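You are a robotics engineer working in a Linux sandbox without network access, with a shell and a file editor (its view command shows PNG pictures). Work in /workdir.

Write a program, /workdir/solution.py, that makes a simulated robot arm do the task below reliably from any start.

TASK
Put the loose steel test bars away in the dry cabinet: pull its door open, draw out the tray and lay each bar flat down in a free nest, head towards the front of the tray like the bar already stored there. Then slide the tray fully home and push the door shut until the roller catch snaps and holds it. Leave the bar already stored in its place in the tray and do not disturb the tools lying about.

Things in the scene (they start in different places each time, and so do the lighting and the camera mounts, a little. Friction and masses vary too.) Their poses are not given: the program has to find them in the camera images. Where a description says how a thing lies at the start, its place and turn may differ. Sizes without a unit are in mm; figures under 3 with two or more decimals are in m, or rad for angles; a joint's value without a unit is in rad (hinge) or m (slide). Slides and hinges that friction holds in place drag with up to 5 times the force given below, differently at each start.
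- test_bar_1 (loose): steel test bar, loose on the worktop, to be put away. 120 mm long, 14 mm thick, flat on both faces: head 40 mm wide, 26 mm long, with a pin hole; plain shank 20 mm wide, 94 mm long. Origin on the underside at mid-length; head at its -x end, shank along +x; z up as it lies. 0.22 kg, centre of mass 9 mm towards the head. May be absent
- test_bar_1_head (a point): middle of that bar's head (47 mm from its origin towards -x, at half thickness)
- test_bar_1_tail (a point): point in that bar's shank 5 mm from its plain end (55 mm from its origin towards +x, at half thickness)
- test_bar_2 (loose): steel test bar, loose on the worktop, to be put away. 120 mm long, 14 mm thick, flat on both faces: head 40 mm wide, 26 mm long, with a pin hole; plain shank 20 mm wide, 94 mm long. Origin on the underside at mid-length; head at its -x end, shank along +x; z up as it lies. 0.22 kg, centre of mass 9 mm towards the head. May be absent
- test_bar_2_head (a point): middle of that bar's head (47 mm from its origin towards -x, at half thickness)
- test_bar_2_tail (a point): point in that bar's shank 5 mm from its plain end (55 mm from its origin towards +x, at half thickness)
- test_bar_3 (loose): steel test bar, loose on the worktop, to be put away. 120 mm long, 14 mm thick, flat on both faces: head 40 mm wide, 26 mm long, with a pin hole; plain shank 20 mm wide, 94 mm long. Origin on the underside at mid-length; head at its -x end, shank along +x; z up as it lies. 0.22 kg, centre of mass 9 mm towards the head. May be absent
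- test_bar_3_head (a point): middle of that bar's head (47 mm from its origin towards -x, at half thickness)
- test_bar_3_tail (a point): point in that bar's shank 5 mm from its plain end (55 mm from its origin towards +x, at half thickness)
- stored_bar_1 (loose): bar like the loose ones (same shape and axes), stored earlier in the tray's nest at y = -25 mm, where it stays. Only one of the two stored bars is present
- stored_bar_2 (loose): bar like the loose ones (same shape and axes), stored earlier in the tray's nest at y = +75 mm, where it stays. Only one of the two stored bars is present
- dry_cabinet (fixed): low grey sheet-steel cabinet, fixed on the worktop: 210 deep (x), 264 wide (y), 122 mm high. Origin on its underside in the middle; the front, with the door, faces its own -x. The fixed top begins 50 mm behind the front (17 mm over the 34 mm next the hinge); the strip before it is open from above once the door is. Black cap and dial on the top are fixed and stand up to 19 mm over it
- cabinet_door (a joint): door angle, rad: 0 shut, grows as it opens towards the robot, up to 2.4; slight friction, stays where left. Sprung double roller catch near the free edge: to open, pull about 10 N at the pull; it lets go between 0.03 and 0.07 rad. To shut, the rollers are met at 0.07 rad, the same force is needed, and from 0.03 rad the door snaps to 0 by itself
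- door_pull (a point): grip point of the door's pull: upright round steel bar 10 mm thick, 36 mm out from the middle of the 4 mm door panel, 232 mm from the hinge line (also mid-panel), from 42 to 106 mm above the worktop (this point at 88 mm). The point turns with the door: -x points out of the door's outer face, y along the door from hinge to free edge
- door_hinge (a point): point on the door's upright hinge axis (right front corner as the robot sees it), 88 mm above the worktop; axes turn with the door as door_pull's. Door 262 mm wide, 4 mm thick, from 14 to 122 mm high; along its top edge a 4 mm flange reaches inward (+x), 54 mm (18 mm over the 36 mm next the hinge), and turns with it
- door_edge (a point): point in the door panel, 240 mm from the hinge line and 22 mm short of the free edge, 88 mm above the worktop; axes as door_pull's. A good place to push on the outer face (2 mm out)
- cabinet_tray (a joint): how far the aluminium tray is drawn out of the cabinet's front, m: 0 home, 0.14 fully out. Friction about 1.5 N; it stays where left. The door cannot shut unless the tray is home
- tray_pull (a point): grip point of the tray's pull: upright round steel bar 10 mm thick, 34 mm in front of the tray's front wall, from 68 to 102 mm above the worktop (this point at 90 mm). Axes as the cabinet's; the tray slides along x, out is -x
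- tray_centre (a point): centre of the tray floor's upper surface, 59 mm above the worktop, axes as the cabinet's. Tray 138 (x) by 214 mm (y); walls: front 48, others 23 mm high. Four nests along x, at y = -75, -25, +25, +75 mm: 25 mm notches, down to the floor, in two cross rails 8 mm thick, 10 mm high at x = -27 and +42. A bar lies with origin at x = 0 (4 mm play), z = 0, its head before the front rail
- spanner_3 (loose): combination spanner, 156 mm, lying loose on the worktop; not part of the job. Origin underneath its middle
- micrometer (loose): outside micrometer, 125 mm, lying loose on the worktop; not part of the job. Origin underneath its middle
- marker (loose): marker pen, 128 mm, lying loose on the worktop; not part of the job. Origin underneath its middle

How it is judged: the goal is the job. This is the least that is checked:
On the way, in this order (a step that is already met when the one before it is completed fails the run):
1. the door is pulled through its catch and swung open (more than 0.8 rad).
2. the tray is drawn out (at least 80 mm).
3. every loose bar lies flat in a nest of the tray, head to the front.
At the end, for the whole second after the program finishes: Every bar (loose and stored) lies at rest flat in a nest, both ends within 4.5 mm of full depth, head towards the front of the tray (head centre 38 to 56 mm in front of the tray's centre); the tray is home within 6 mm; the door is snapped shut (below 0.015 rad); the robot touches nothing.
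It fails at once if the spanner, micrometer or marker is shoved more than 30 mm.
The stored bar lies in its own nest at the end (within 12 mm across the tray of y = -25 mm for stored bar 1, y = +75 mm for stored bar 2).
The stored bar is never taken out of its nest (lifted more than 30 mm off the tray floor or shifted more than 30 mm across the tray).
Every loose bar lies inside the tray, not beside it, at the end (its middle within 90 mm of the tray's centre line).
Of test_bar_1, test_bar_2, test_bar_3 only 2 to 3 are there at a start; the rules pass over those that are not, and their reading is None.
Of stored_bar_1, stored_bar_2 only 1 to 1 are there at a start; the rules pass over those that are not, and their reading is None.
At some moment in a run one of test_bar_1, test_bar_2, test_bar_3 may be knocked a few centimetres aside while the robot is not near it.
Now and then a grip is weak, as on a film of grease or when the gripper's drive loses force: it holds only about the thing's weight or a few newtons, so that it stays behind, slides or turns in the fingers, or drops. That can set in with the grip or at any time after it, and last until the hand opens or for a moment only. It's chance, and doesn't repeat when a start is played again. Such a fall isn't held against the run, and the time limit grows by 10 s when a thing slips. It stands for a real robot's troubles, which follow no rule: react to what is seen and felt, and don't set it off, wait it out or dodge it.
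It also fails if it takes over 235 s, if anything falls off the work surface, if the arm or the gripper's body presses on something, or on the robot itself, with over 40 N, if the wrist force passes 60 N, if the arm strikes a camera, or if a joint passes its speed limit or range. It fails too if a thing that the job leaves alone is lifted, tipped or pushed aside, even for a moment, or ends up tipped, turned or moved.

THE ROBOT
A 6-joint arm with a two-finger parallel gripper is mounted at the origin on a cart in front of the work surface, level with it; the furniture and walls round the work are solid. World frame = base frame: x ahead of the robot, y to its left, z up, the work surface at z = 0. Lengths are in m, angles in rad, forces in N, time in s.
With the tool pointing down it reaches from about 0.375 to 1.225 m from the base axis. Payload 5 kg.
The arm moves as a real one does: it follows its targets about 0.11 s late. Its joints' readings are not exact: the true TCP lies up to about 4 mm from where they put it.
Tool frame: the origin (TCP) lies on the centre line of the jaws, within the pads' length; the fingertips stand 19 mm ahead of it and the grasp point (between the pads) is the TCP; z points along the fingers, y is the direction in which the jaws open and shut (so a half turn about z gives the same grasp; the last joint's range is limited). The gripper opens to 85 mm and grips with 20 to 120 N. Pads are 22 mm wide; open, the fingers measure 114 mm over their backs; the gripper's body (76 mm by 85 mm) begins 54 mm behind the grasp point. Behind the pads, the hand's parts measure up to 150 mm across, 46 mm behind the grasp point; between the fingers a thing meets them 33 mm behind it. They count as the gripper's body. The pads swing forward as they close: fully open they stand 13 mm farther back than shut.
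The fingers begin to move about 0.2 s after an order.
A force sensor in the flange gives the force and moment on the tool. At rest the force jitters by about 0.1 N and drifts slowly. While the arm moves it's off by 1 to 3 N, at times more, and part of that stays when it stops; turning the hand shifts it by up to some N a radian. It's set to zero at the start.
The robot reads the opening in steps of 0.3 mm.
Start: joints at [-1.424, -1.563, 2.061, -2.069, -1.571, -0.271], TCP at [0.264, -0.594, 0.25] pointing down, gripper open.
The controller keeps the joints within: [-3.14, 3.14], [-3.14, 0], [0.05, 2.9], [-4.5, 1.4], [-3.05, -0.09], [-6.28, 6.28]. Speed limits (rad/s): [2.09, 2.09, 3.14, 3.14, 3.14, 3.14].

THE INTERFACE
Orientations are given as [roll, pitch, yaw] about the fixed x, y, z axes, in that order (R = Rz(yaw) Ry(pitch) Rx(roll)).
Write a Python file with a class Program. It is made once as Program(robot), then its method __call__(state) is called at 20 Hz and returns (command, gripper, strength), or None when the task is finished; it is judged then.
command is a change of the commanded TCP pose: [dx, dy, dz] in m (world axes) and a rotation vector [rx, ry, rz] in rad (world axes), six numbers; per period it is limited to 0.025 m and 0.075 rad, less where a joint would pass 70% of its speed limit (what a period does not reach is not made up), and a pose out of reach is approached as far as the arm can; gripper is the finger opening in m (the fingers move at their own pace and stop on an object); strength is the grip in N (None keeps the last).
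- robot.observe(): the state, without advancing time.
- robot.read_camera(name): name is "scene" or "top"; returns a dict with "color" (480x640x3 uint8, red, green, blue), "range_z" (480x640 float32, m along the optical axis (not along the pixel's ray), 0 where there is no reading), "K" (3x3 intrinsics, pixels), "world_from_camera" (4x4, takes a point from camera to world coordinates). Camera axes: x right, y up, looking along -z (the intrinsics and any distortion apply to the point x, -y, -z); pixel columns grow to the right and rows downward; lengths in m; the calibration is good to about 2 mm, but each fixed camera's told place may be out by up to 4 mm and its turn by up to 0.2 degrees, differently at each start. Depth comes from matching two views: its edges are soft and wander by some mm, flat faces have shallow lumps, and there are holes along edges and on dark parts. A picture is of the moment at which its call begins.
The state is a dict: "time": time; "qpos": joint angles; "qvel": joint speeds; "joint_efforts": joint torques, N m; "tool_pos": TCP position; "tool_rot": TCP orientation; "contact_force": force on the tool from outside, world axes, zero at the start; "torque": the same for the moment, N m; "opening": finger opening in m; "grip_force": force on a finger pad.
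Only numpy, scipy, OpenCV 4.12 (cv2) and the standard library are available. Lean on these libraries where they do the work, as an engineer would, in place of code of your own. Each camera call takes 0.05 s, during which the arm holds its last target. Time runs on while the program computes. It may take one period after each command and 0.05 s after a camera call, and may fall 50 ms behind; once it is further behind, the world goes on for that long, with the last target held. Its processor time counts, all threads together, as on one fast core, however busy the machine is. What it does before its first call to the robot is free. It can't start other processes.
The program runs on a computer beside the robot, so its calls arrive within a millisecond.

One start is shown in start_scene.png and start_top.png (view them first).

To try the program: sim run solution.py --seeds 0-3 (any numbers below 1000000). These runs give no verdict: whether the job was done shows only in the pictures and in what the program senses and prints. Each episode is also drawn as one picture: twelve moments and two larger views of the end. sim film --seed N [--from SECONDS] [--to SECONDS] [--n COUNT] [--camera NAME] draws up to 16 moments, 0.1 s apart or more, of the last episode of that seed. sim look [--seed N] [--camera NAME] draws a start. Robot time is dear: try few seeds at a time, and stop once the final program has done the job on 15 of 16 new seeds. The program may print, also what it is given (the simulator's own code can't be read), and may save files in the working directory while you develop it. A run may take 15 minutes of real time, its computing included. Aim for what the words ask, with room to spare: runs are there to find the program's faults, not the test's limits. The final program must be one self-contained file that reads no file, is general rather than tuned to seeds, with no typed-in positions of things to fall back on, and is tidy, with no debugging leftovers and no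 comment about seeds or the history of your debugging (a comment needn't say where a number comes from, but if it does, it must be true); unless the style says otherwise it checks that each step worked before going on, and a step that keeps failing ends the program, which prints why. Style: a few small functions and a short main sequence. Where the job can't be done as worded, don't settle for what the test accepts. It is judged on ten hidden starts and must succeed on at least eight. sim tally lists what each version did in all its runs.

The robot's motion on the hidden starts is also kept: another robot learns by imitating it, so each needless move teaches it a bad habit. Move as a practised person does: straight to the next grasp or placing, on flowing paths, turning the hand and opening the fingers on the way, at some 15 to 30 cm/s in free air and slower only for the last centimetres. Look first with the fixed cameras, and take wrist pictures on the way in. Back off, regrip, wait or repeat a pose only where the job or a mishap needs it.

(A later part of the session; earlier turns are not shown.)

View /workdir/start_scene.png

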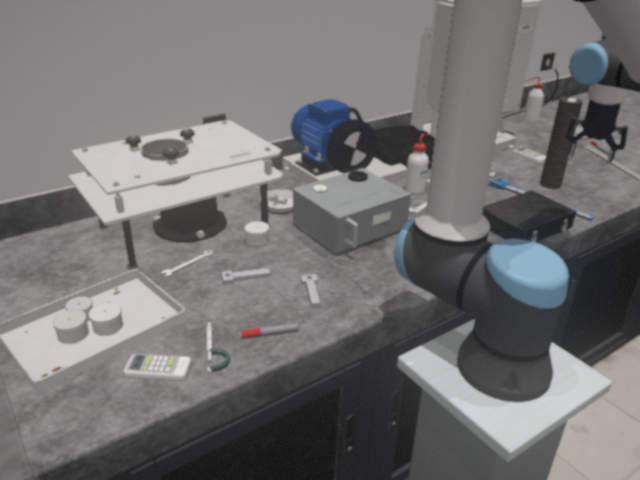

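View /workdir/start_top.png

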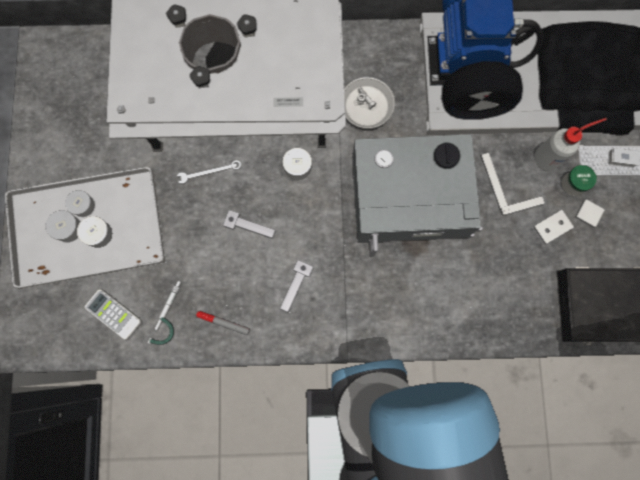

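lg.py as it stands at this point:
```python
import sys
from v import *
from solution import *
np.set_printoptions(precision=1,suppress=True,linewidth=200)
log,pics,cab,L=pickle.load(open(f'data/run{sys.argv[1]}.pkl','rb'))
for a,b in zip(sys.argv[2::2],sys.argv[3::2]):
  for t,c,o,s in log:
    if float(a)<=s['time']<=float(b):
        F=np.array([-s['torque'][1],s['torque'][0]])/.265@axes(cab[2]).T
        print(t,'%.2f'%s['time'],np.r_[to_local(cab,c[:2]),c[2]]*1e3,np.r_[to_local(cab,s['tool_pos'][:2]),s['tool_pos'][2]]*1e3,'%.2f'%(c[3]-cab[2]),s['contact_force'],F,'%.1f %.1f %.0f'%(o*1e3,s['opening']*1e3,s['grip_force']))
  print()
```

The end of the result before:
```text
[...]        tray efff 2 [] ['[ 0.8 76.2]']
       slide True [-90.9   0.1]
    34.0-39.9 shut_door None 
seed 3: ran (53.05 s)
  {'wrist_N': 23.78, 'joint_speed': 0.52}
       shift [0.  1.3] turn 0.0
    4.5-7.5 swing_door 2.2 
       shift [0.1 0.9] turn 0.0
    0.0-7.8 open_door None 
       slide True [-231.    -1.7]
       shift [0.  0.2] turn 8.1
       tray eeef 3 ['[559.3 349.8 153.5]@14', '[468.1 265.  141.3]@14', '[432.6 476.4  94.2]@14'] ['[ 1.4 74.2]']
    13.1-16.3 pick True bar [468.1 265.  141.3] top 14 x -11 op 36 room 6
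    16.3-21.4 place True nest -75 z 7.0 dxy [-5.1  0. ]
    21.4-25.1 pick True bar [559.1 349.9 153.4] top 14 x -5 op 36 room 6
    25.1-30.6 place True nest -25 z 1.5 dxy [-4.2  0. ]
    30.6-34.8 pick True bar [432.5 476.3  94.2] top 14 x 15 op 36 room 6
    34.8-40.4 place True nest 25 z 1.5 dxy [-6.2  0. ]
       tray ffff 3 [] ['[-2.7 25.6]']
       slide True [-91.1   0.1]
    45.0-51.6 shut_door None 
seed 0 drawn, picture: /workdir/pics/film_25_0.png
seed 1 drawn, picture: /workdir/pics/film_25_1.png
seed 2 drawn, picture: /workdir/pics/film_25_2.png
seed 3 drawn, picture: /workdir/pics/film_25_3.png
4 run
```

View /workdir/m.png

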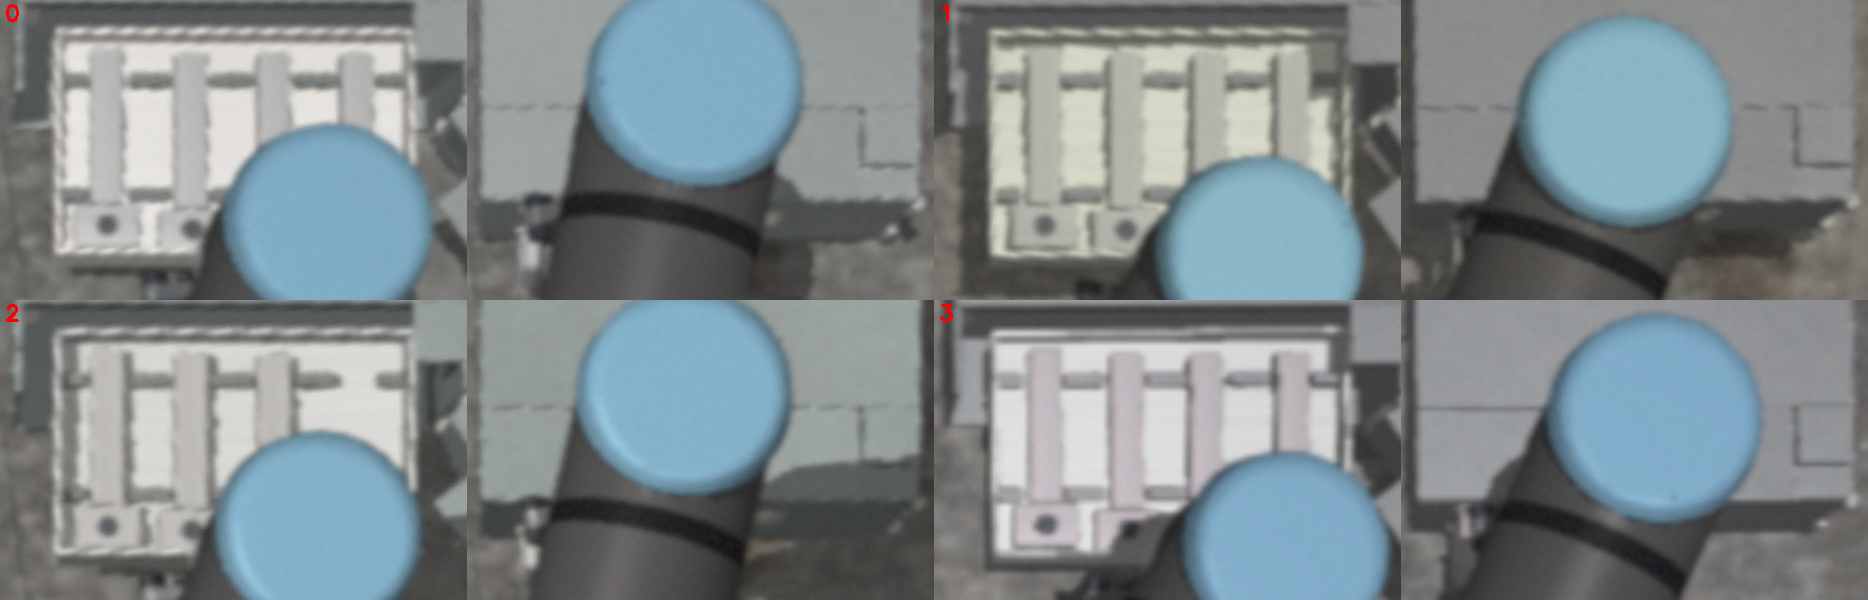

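```bash
cd /workdir; python3 lg.py 0 33.1 33.9 19.6 22.1 53 53.9| cut -c1-150; python3 lg.py 3 15.2 15.9 | cut -c1-150
```

```text
pick 33.10 [-183.   181.1   23.5] [-183.1  181.    23.5] 0.51 [-12.7  -7.6   1.1] [-1.6 -1.2] 0.0 29.9 0
pick 33.15 [-183.   181.1   23.5] [-183.   181.    23.5] 0.51 [-12.5  -7.7   0.8] [-1.5 -1.2] 0.0 24.2 0
pick 33.20 [-183.   181.1   23.5] [-182.9  181.1   23.6] 0.51 [-10.8  -7.7   3.2] [-0.7 -1.1] 0.0 18.8 40
pick 33.25 [-183.   181.1   23.5] [-182.8  181.1   23.7] 0.51 [-12.7  -7.6   4. ] [-1.8 -1.2] 0.0 18.8 40
place 33.30 [-183.   181.1   23.7] [-182.8  181.1   23.7] 0.51 [-12.8  -7.8   3.7] [-1.7 -1.2] 0.0 18.8 40
place 33.35 [-183.   181.1   24.8] [-182.8  181.1   23.7] 0.51 [-11.9  -7.8   2.9] [-1.1 -1. ] 0.0 18.8 40
place 33.40 [-183.   181.1   27.4] [-182.9  181.1   23.7] 0.51 [-12.3  -7.5  -1.1] [-1.3 -1.2] 0.0 18.8 40
place 33.45 [-183.   181.1   31.9] [-183.1  181.    24.1] 0.51 [-12.7  -7.5  -1.3] [-1.3 -1.5] 0.0 19.6 12
place 33.50 [-183.   181.1   38.3] [-183.2  181.    25.5] 0.51 [-12.3  -7.4  -1. ] [-1.4 -1.5] 0.0 19.9 6
place 33.55 [-183.   181.1   46.2] [-183.3  181.    28.2] 0.51 [-12.3  -8.4  -1.7] [-1.3 -1.5] 0.0 19.9 5
place 33.60 [-183.   181.1   55. ] [-183.3  181.    32.7] 0.51 [-11.3  -8.1  -1.9] [-1.5 -1.2] 0.0 19.9 1
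place 33.65 [-179.8  181.    38.8] [-183.3  181.    38.8] 0.51 [-10.9  -7.9  -0.8] [-1.5 -1.3] 0.0 12.5 0
put_back 33.70 [-179.8  181.    38.8] [-182.9  181.1   45.2] 0.51 [-12.9  -6.9   5.7] [-2.1 -1.2] 30.0 4.6 0
put_back 33.75 [-179.8  181.    38.8] [-180.9  181.1   45.3] 0.51 [-11.3  -8.3   0.4] [-1.1 -1.3] 30.0 0.3 0
put_back 33.80 [-179.8  181.    38.8] [-180.2  181.1   42.3] 0.51 [-11.   -8.4   0. ] [-1.4 -1.3] 30.0 0.0 0
put_back 33.85 [-179.8  181.    38.8] [-180.   181.    40.3] 0.51 [-11.8  -8.6   0.1] [-1.5 -1.3] 30.0 0.0 0
put_back 33.90 [-179.8  181.    38.8] [-180.   181.    39.3] 0.51 [-12.   -8.3   0.5] [-1.5 -1.3] 30.0 0.0 0

place 19.60 [-138.4  -75.   115.4] [-138.1  -74.9  130.7] 0.00 [-9.1 -2.6 -3.3] [-1.2 -0.6] 0.0 18.8 35
place 19.65 [-138.8  -75.   113.1] [-138.3  -74.9  124.8] 0.00 [-9.8 -2.3 -2.4] [-1.2 -0.6] 0.0 18.8 35
place 19.70 [-139.3  -75.   112. ] [-138.5  -74.9  120. ] 0.00 [-9.6 -3.5 -3.7] [-1.3 -0.6] 0.0 18.8 35
place 19.75 [-139.9  -75.   111.6] [-138.8  -74.9  116.3] 0.00 [-10.3  -3.4  -2.8] [-1.2 -0.6] 0.0 18.8 35
place 19.80 [-140.6  -75.   111.5] [-139.2  -74.9  113.9] 0.00 [-10.   -2.5  -2.7] [-1.2 -0.6] 0.0 18.8 35
place 19.85 [-141.2  -75.   111.5] [-139.7  -74.9  112.5] 0.00 [-10.1  -3.4  -3. ] [-1.3 -0.6] 0.0 18.8 35
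place 19.90 [-141.8  -75.   111.5] [-140.2  -74.9  111.8] 0.00 [-10.4  -3.1  -2.3] [-1.2 -0.6] 0.0 18.8 35
place 19.95 [-142.4  -75.   111.5] [-140.8  -74.9  111.5] 0.00 [-9.9 -3.5 -1.8] [-1.2 -0.6] 0.0 18.8 35
place 20.00 [-143.1  -75.   111.5] [-141.3  -74.9  111.4] 0.00 [-9.4 -2.9 -2. ] [-1.3 -0.5] 0.0 18.8 35
place 20.05 [-143.7  -75.   111.5] [-141.9  -74.9  111.3] 0.00 [-9.8 -3.2 -2.5] [-1.3 -0.5] 0.0 18.8 35
place 20.10 [-144.3  -75.   111.5] [-142.6  -74.9  111.3] 0.00 [-9.5 -3.3 -2. ] [-1.2 -0.5] 0.0 18.8 35
place 20.15 [-145.   -75.   111.5] [-143.2  -74.9  111.3] 0.00 [-9.1 -3.4 -1.8] [-1.2 -0.5] 0.0 18.8 35
place 20.20 [-145.6  -75.   111.5] [-143.8  -74.9  111.3] 0.00 [-9.2 -3.3 -1.9] [-1.2 -0.5] 0.0 18.8 35
place 20.25 [-146.2  -75.   111.5] [-144.4  -74.9  111.3] 0.00 [-9.5 -3.  -2.3] [-1.2 -0.5] 0.0 18.8 35
place 20.30 [-146.9  -75.   111.5] [-145.1  -74.9  111.3] 0.00 [-9.4 -3.  -2. ] [-1.3 -0.6] 0.0 18.8 35
place 20.35 [-147.5  -75.   111.5] [-145.7  -74.9  111.3] 0.00 [-9.5 -3.2 -2.4] [-1.2 -0.6] 0.0 18.8 35
place 20.40 [-148.1  -75.   111.5] [-146.3  -74.9  111.3] 0.00 [-9.6 -3.3 -2.2] [-1.2 -0.6] 0.0 18.8 35
place 20.45 [-148.7  -75.   111.5] [-147.   -74.9  111.3] 0.00 [-9.3 -3.  -2.3] [-1.2 -0.6] 0.0 18.8 35
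place 20.50 [-149.4  -75.   111.5] [-147.6  -74.9  111.3] 0.00 [-9.  -3.3 -2.5] [-1.2 -0.6] 0.0 18.8 35
place 20.55 [-144.6  -75.   111.4] [-148.1  -75.   111.4] 0.00 [-2.8 -4.9 -3.5] [ 6.1 -1.2] 0.0 18.8 35
place 20.60 [-144.6  -75.   111.3] [-148.1  -75.   111.7] 0.00 [-4.2 -3.9 -2.4] [ 4.3 -0.5] 0.0 18.8 35
place 20.65 [-144.6  -75.   111. ] [-147.3  -74.9  111.4] 0.00 [-9.4 -3.1 -2.8] [-1.4 -0.5] 0.0 18.8 35
place 20.70 [-144.6  -75.   110.1] [-146.   -74.9  111.3] 0.00 [-8.9 -3.  -2.8] [-1.  -0.6] 0.0 18.8 35
place 20.75 [-144.6  -75.   108.6] [-145.3  -74.9  111.1] 0.00 [-9.7 -3.1 -2.1] [-1.1 -0.6] 0.0 18.8 35
place 20.80 [-144.6  -75.   106.5] [-144.9  -74.9  110.6] 0.00 [-9.8 -3.2 -1.7] [-1.2 -0.6] 0.0 18.8 35
place 20.85 [-144.6  -75.   103.9] [-144.8  -74.9  109.7] 0.00 [-9.9 -3.4 -1. ] [-1.3 -0.6] 0.0 18.8 35
place 20.90 [-144.6  -75.   101.2] [-144.7  -74.9  108.2] 0.00 [-9.8 -3.2 -2.3] [-1.3 -0.5] 0.0 18.8 35
place 20.95 [-144.6  -75.    98.8] [-144.7  -74.9  106.2] 0.00 [-10.2  -3.2  -1.5] [-1.3 -0.6] 0.0 18.8 35
place 21.00 [-144.6  -75.    96.9] [-144.7  -74.9  103.8] 0.00 [-10.5  -3.4  -1.6] [-1.3 -0.6] 0.0 18.8 35
place 21.05 [-144.6  -75.    95.4] [-144.7  -74.9  101.4] 0.00 [-10.3  -3.2  -2. ] [-1.3 -0.6] 0.0 18.8 35
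place 21.10 [-144.6  -75.    94.3] [-144.8  -74.9   99.1] 0.00 [-9.5 -2.8 -1.7] [-1.3 -0.5] 0.0 18.8 35
place 21.15 [-144.6  -75.    93.3] [-144.8  -74.9   97.2] 0.00 [-9.3 -2.7 -2. ] [-1.3 -0.6] 0.0 18.8 35
place 21.20 [-144.6  -75.    92.4] [-144.8  -74.9   95.6] 0.00 [-9.7 -3.  -1.5] [-1.3 -0.5] 0.0 18.8 35
place 21.25 [-144.6  -75.    91.6] [-144.8  -74.9   94.4] 0.00 [-9.3 -3.1 -1.9] [-1.3 -0.5] 0.0 18.8 35
place 21.30 [-144.6  -75.    90.8] [-144.8  -74.9   93.3] 0.00 [-10.   -2.1  -2.2] [-1.3 -0.5] 0.0 18.8 35
place 21.35 [-144.6  -75.    90.2] [-144.8  -74.9   92.4] 0.00 [-9.9 -3.1 -1.7] [-1.3 -0.5] 0.0 18.8 35
place 21.40 [-144.6  -75.    89.8] [-144.8  -74.9   91.6] 0.00 [-9.6 -2.4 -1.8] [-1.3 -0.5] 0.0 18.8 35
place 21.45 [-144.6  -75.    89.6] [-144.8  -74.9   90.8] 0.00 [-9.5 -3.  -2. ] [-1.3 -0.5] 0.0 18.8 35
place 21.50 [-144.6  -75.    89.5] [-144.8  -74.9   90.2] 0.00 [-9.9 -2.7 -2.4] [-1.3 -0.5] 0.0 18.8 35
place 21.55 [-144.6  -75.    89.5] [-144.8  -74.9   89.8] 0.00 [-10.5  -2.3  -2.1] [-1.3 -0.5] 0.0 18.8 35
place 21.60 [-144.6  -75.    89.5] [-144.8  -74.9   89.6] 0.00 [-9.4 -3.  -1.9] [-1.3 -0.5] 24.0 18.8 35
place 21.65 [-144.6  -75.    89.5] [-144.8  -74.9   89.4] 0.00 [-9.6 -2.4 -2.1] [-1.3 -0.5] 24.0 18.8 35
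place 21.70 [-144.6  -75.    89.5] [-144.8  -74.9   89.4] 0.00 [-9.9 -3.  -2.4] [-1.3 -0.5] 24.0 18.8 35
place 21.75 [-144.6  -75.    89.5] [-144.8  -74.9   89.4] 0.00 [-9.8 -2.2 -2.4] [-1.3 -0.5] 24.0 18.8 35
place 21.80 [-144.6  -75.    89.5] [-144.8  -74.9   89.4] 0.00 [-9.5 -2.9 -2.2] [-1.3 -0.5] 24.0 18.8 35
place 21.85 [-144.6  -75.    89.5] [-144.7  -75.    89.4] 0.00 [-9.3 -2.9  0.5] [-1.2 -0.5] 24.0 23.4 0
pick 21.90 [-144.6  -75.    89.7] [-144.6  -75.    89.5] 0.00 [-9.8 -2.8  0.2] [-1.2 -0.6] 24.0 23.9 0
pick 22.00 [-144.6  -75.    90.8] [-144.6  -75.    89.5] 0.00 [-10.   -2.8   0.4] [-1.2 -0.6] 24.0 23.9 0
pick 22.05 [-144.6  -75.    93.4] [-144.6  -75.    89.6] 0.00 [-10.   -2.9   0.2] [-1.2 -0.6] 24.0 23.9 0
pick 22.10 [-144.6  -75.    97.9] [-144.7  -75.    90.1] 0.00 [-9.9 -3.2  0.1] [-1.2 -0.6] 24.0 23.9 0

shut_door 53.00 [-132.1   51.9  120. ] [-138.7   50.7  120. ] 0.06 [-12.9  -5.2   1.4] [-3.  -2.6] 0.0 0.0 1
shut_door 53.05 [-130.7   52.1  120. ] [-136.1   51.1  120. ] 0.05 [-12.7  -5.9   1.5] [-3.3 -2.6] 0.0 0.0 1
shut_door 53.10 [-129.2   52.2  120. ] [-134.3   51.5  119.9] 0.04 [-25.2  -4.8  12.5] [-14.7  -4.8] 0.0 0.0 7
shut_door 53.15 [-127.8   52.4  120. ] [-133.    51.7  119.8] 0.04 [-30.8  -3.8  20.1] [-21.1  -4.7] 0.0 0.0 10
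shut_door 53.20 [-126.5   52.5  120. ] [-131.5   51.9  119.8] 0.03 [-27.5  -5.2  15.3] [-18.3  -4.8] 0.0 0.0 8
shut_door 53.25 [-125.5   52.6  120. ] [-129.9   52.1  119.9] 0.02 [-22.7  -5.9  10.9] [-13.7  -4.7] 0.0 0.0 6
shut_door 53.30 [-124.6   52.7  120. ] [-128.4   52.2  119.9] 0.02 [-18.3  -5.8   5.8] [-8.8 -4.3] 0.0 0.0 4
shut_door 53.35 [-124.    52.8  120. ] [-127.    52.4  119.9] 0.02 [-13.5  -4.2   1. ] [-4.2 -3.1] 0.0 0.0 1
shut_door 53.40 [-123.5   52.8  120. ] [-125.8   52.5  120. ] 0.01 [-10.4  -3.3  -0.3] [-1.2 -0.6] 0.0 0.0 0
shut_door 53.45 [-123.1   52.8  120. ] [-124.9   52.7  120. ] 0.01 [-10.6  -3.2   1.1] [-1.3 -0.6] 0.0 0.0 0
shut_door 53.50 [-122.6   52.9  120. ] [-124.2   52.7  120. ] 0.01 [-11.1  -3.2  -0.3] [-1.3 -0.6] 0.0 0.0 0
shut_door 53.55 [-122.2   52.9  120. ] [-123.6   52.8  120. ] 0.01 [-10.1  -3.7  -0.4] [-1.3 -0.6] 0.0 0.0 0
shut_door 53.60 [-121.8   52.9  120. ] [-123.1   52.8  120. ] 0.00 [-10.4  -3.   -0.6] [-1.3 -0.6] 0.0 0.0 0
shut_door 53.65 [-121.4   53.   120. ] [-122.7   52.9  120. ] 0.00 [-10.  -3.  -0.] [-1.3 -0.6] 0.0 0.0 0
shut_door 53.70 [-122.3   52.9  120. ] [-122.3   52.9  120. ] 0.00 [-10.2  -2.9  -0.2] [-1.3 -0.7] 0.0 0.0 0
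shut_door 53.75 [-122.3   52.9  120.2] [-122.    52.9  119.9] 0.00 [-17.7  -2.4   6.3] [-8.7 -0.9] 0.0 0.0 4
shut_door 53.80 [-122.7   52.8  121.2] [-122.1   52.9  119.9] 0.00 [-13.5  -2.4   2.7] [-4.5 -0.5] 0.0 -0.0 2
shut_door 53.85 [-123.5   52.7  123.6] [-122.2   52.9  120.1] 0.01 [-10.   -3.2  -0.4] [-1.3 -0.7] 0.0 0.0 0
shut_door 53.90 [-125.    52.5  127.9] [-122.5   52.9  120.6] 0.02 [-10.1  -3.4  -0.4] [-1.2 -0.6] 0.0 0.0 0

pick 15.20 [-173.   345.1   70. ] [-173.7  338.7   96.6] 2.47 [-1.9 -2.6  1.2] [-0.1  0.5] 36.0 35.9 0
pick 15.25 [-173.   345.1   61.2] [-173.2  342.1   88.3] 2.47 [-3.1 -2.9  0.1] [-0.1  0.3] 36.0 35.9 0
pick 15.30 [-173.   345.1   53.1] [-173.   343.8   79.6] 2.47 [-2.4 -4.5  0.2] [-0.1  0.1] 36.0 35.9 0
pick 15.35 [-173.   345.1   45.9] [-173.   344.6   70.8] 2.47 [-1.8 -2.7 -0.7] [-0.2 -0.1] 36.0 35.9 0
pick 15.40 [-173.   345.1   40.1] [-172.9  345.    62.2] 2.47 [-1.6 -2.3 -1.4] [-0.1 -0.2] 36.0 35.9 0
pick 15.45 [-173.   345.1   35.5] [-173.   345.1   54.3] 2.47 [-3.1 -3.4  0.1] [-0.2 -0.2] 36.0 35.9 0
pick 15.50 [-173.   345.1   31.9] [-173.   345.1   47.3] 2.47 [-1.1 -3.2 -0.1] [-0.1 -0.2] 36.0 35.9 0
pick 15.55 [-173.   345.1   29. ] [-173.   345.1   41.4] 2.47 [-1.1 -3.6 -1.5] [-0.2 -0.2] 36.0 35.9 0
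pick 15.60 [-173.   345.1   26.8] [-173.1  345.1   36.6] 2.47 [-1.9 -3.  -1.6] [-0.2 -0.2] 36.0 35.9 0
pick 15.65 [-173.   345.1   25.1] [-173.1  345.1   32.7] 2.47 [-0.7 -3.1  0.3] [-0.2 -0.2] 36.0 35.9 0
pick 15.70 [-173.   345.1   24.1] [-173.1  345.1   29.7] 2.47 [-0.7 -4.1 -0.5] [-0.1 -0.2] 36.0 35.9 0
pick 15.75 [-173.   345.1   23.7] [-173.1  345.1   27.4] 2.47 [-1.7 -3.9 -0.3] [-0.2 -0.2] 36.0 35.9 0
pick 15.80 [-173.   345.1   23.5] [-173.1  345.1   25.7] 2.47 [-1.7 -3.9 -0.4] [-0.2 -0.2] 36.0 35.9 0
pick 15.85 [-173.   345.1   23.5] [-173.1  345.1   24.6] 2.47 [-2.3 -3.8 -0.3] [-0.2 -0.2] 36.0 35.9 0
pick 15.90 [-173.   345.1   23.5] [-173.1  345.1   24. ] 2.47 [-2.7 -3.7 -0.1] [-0.2 -0.2] 0.0 35.9 0
```

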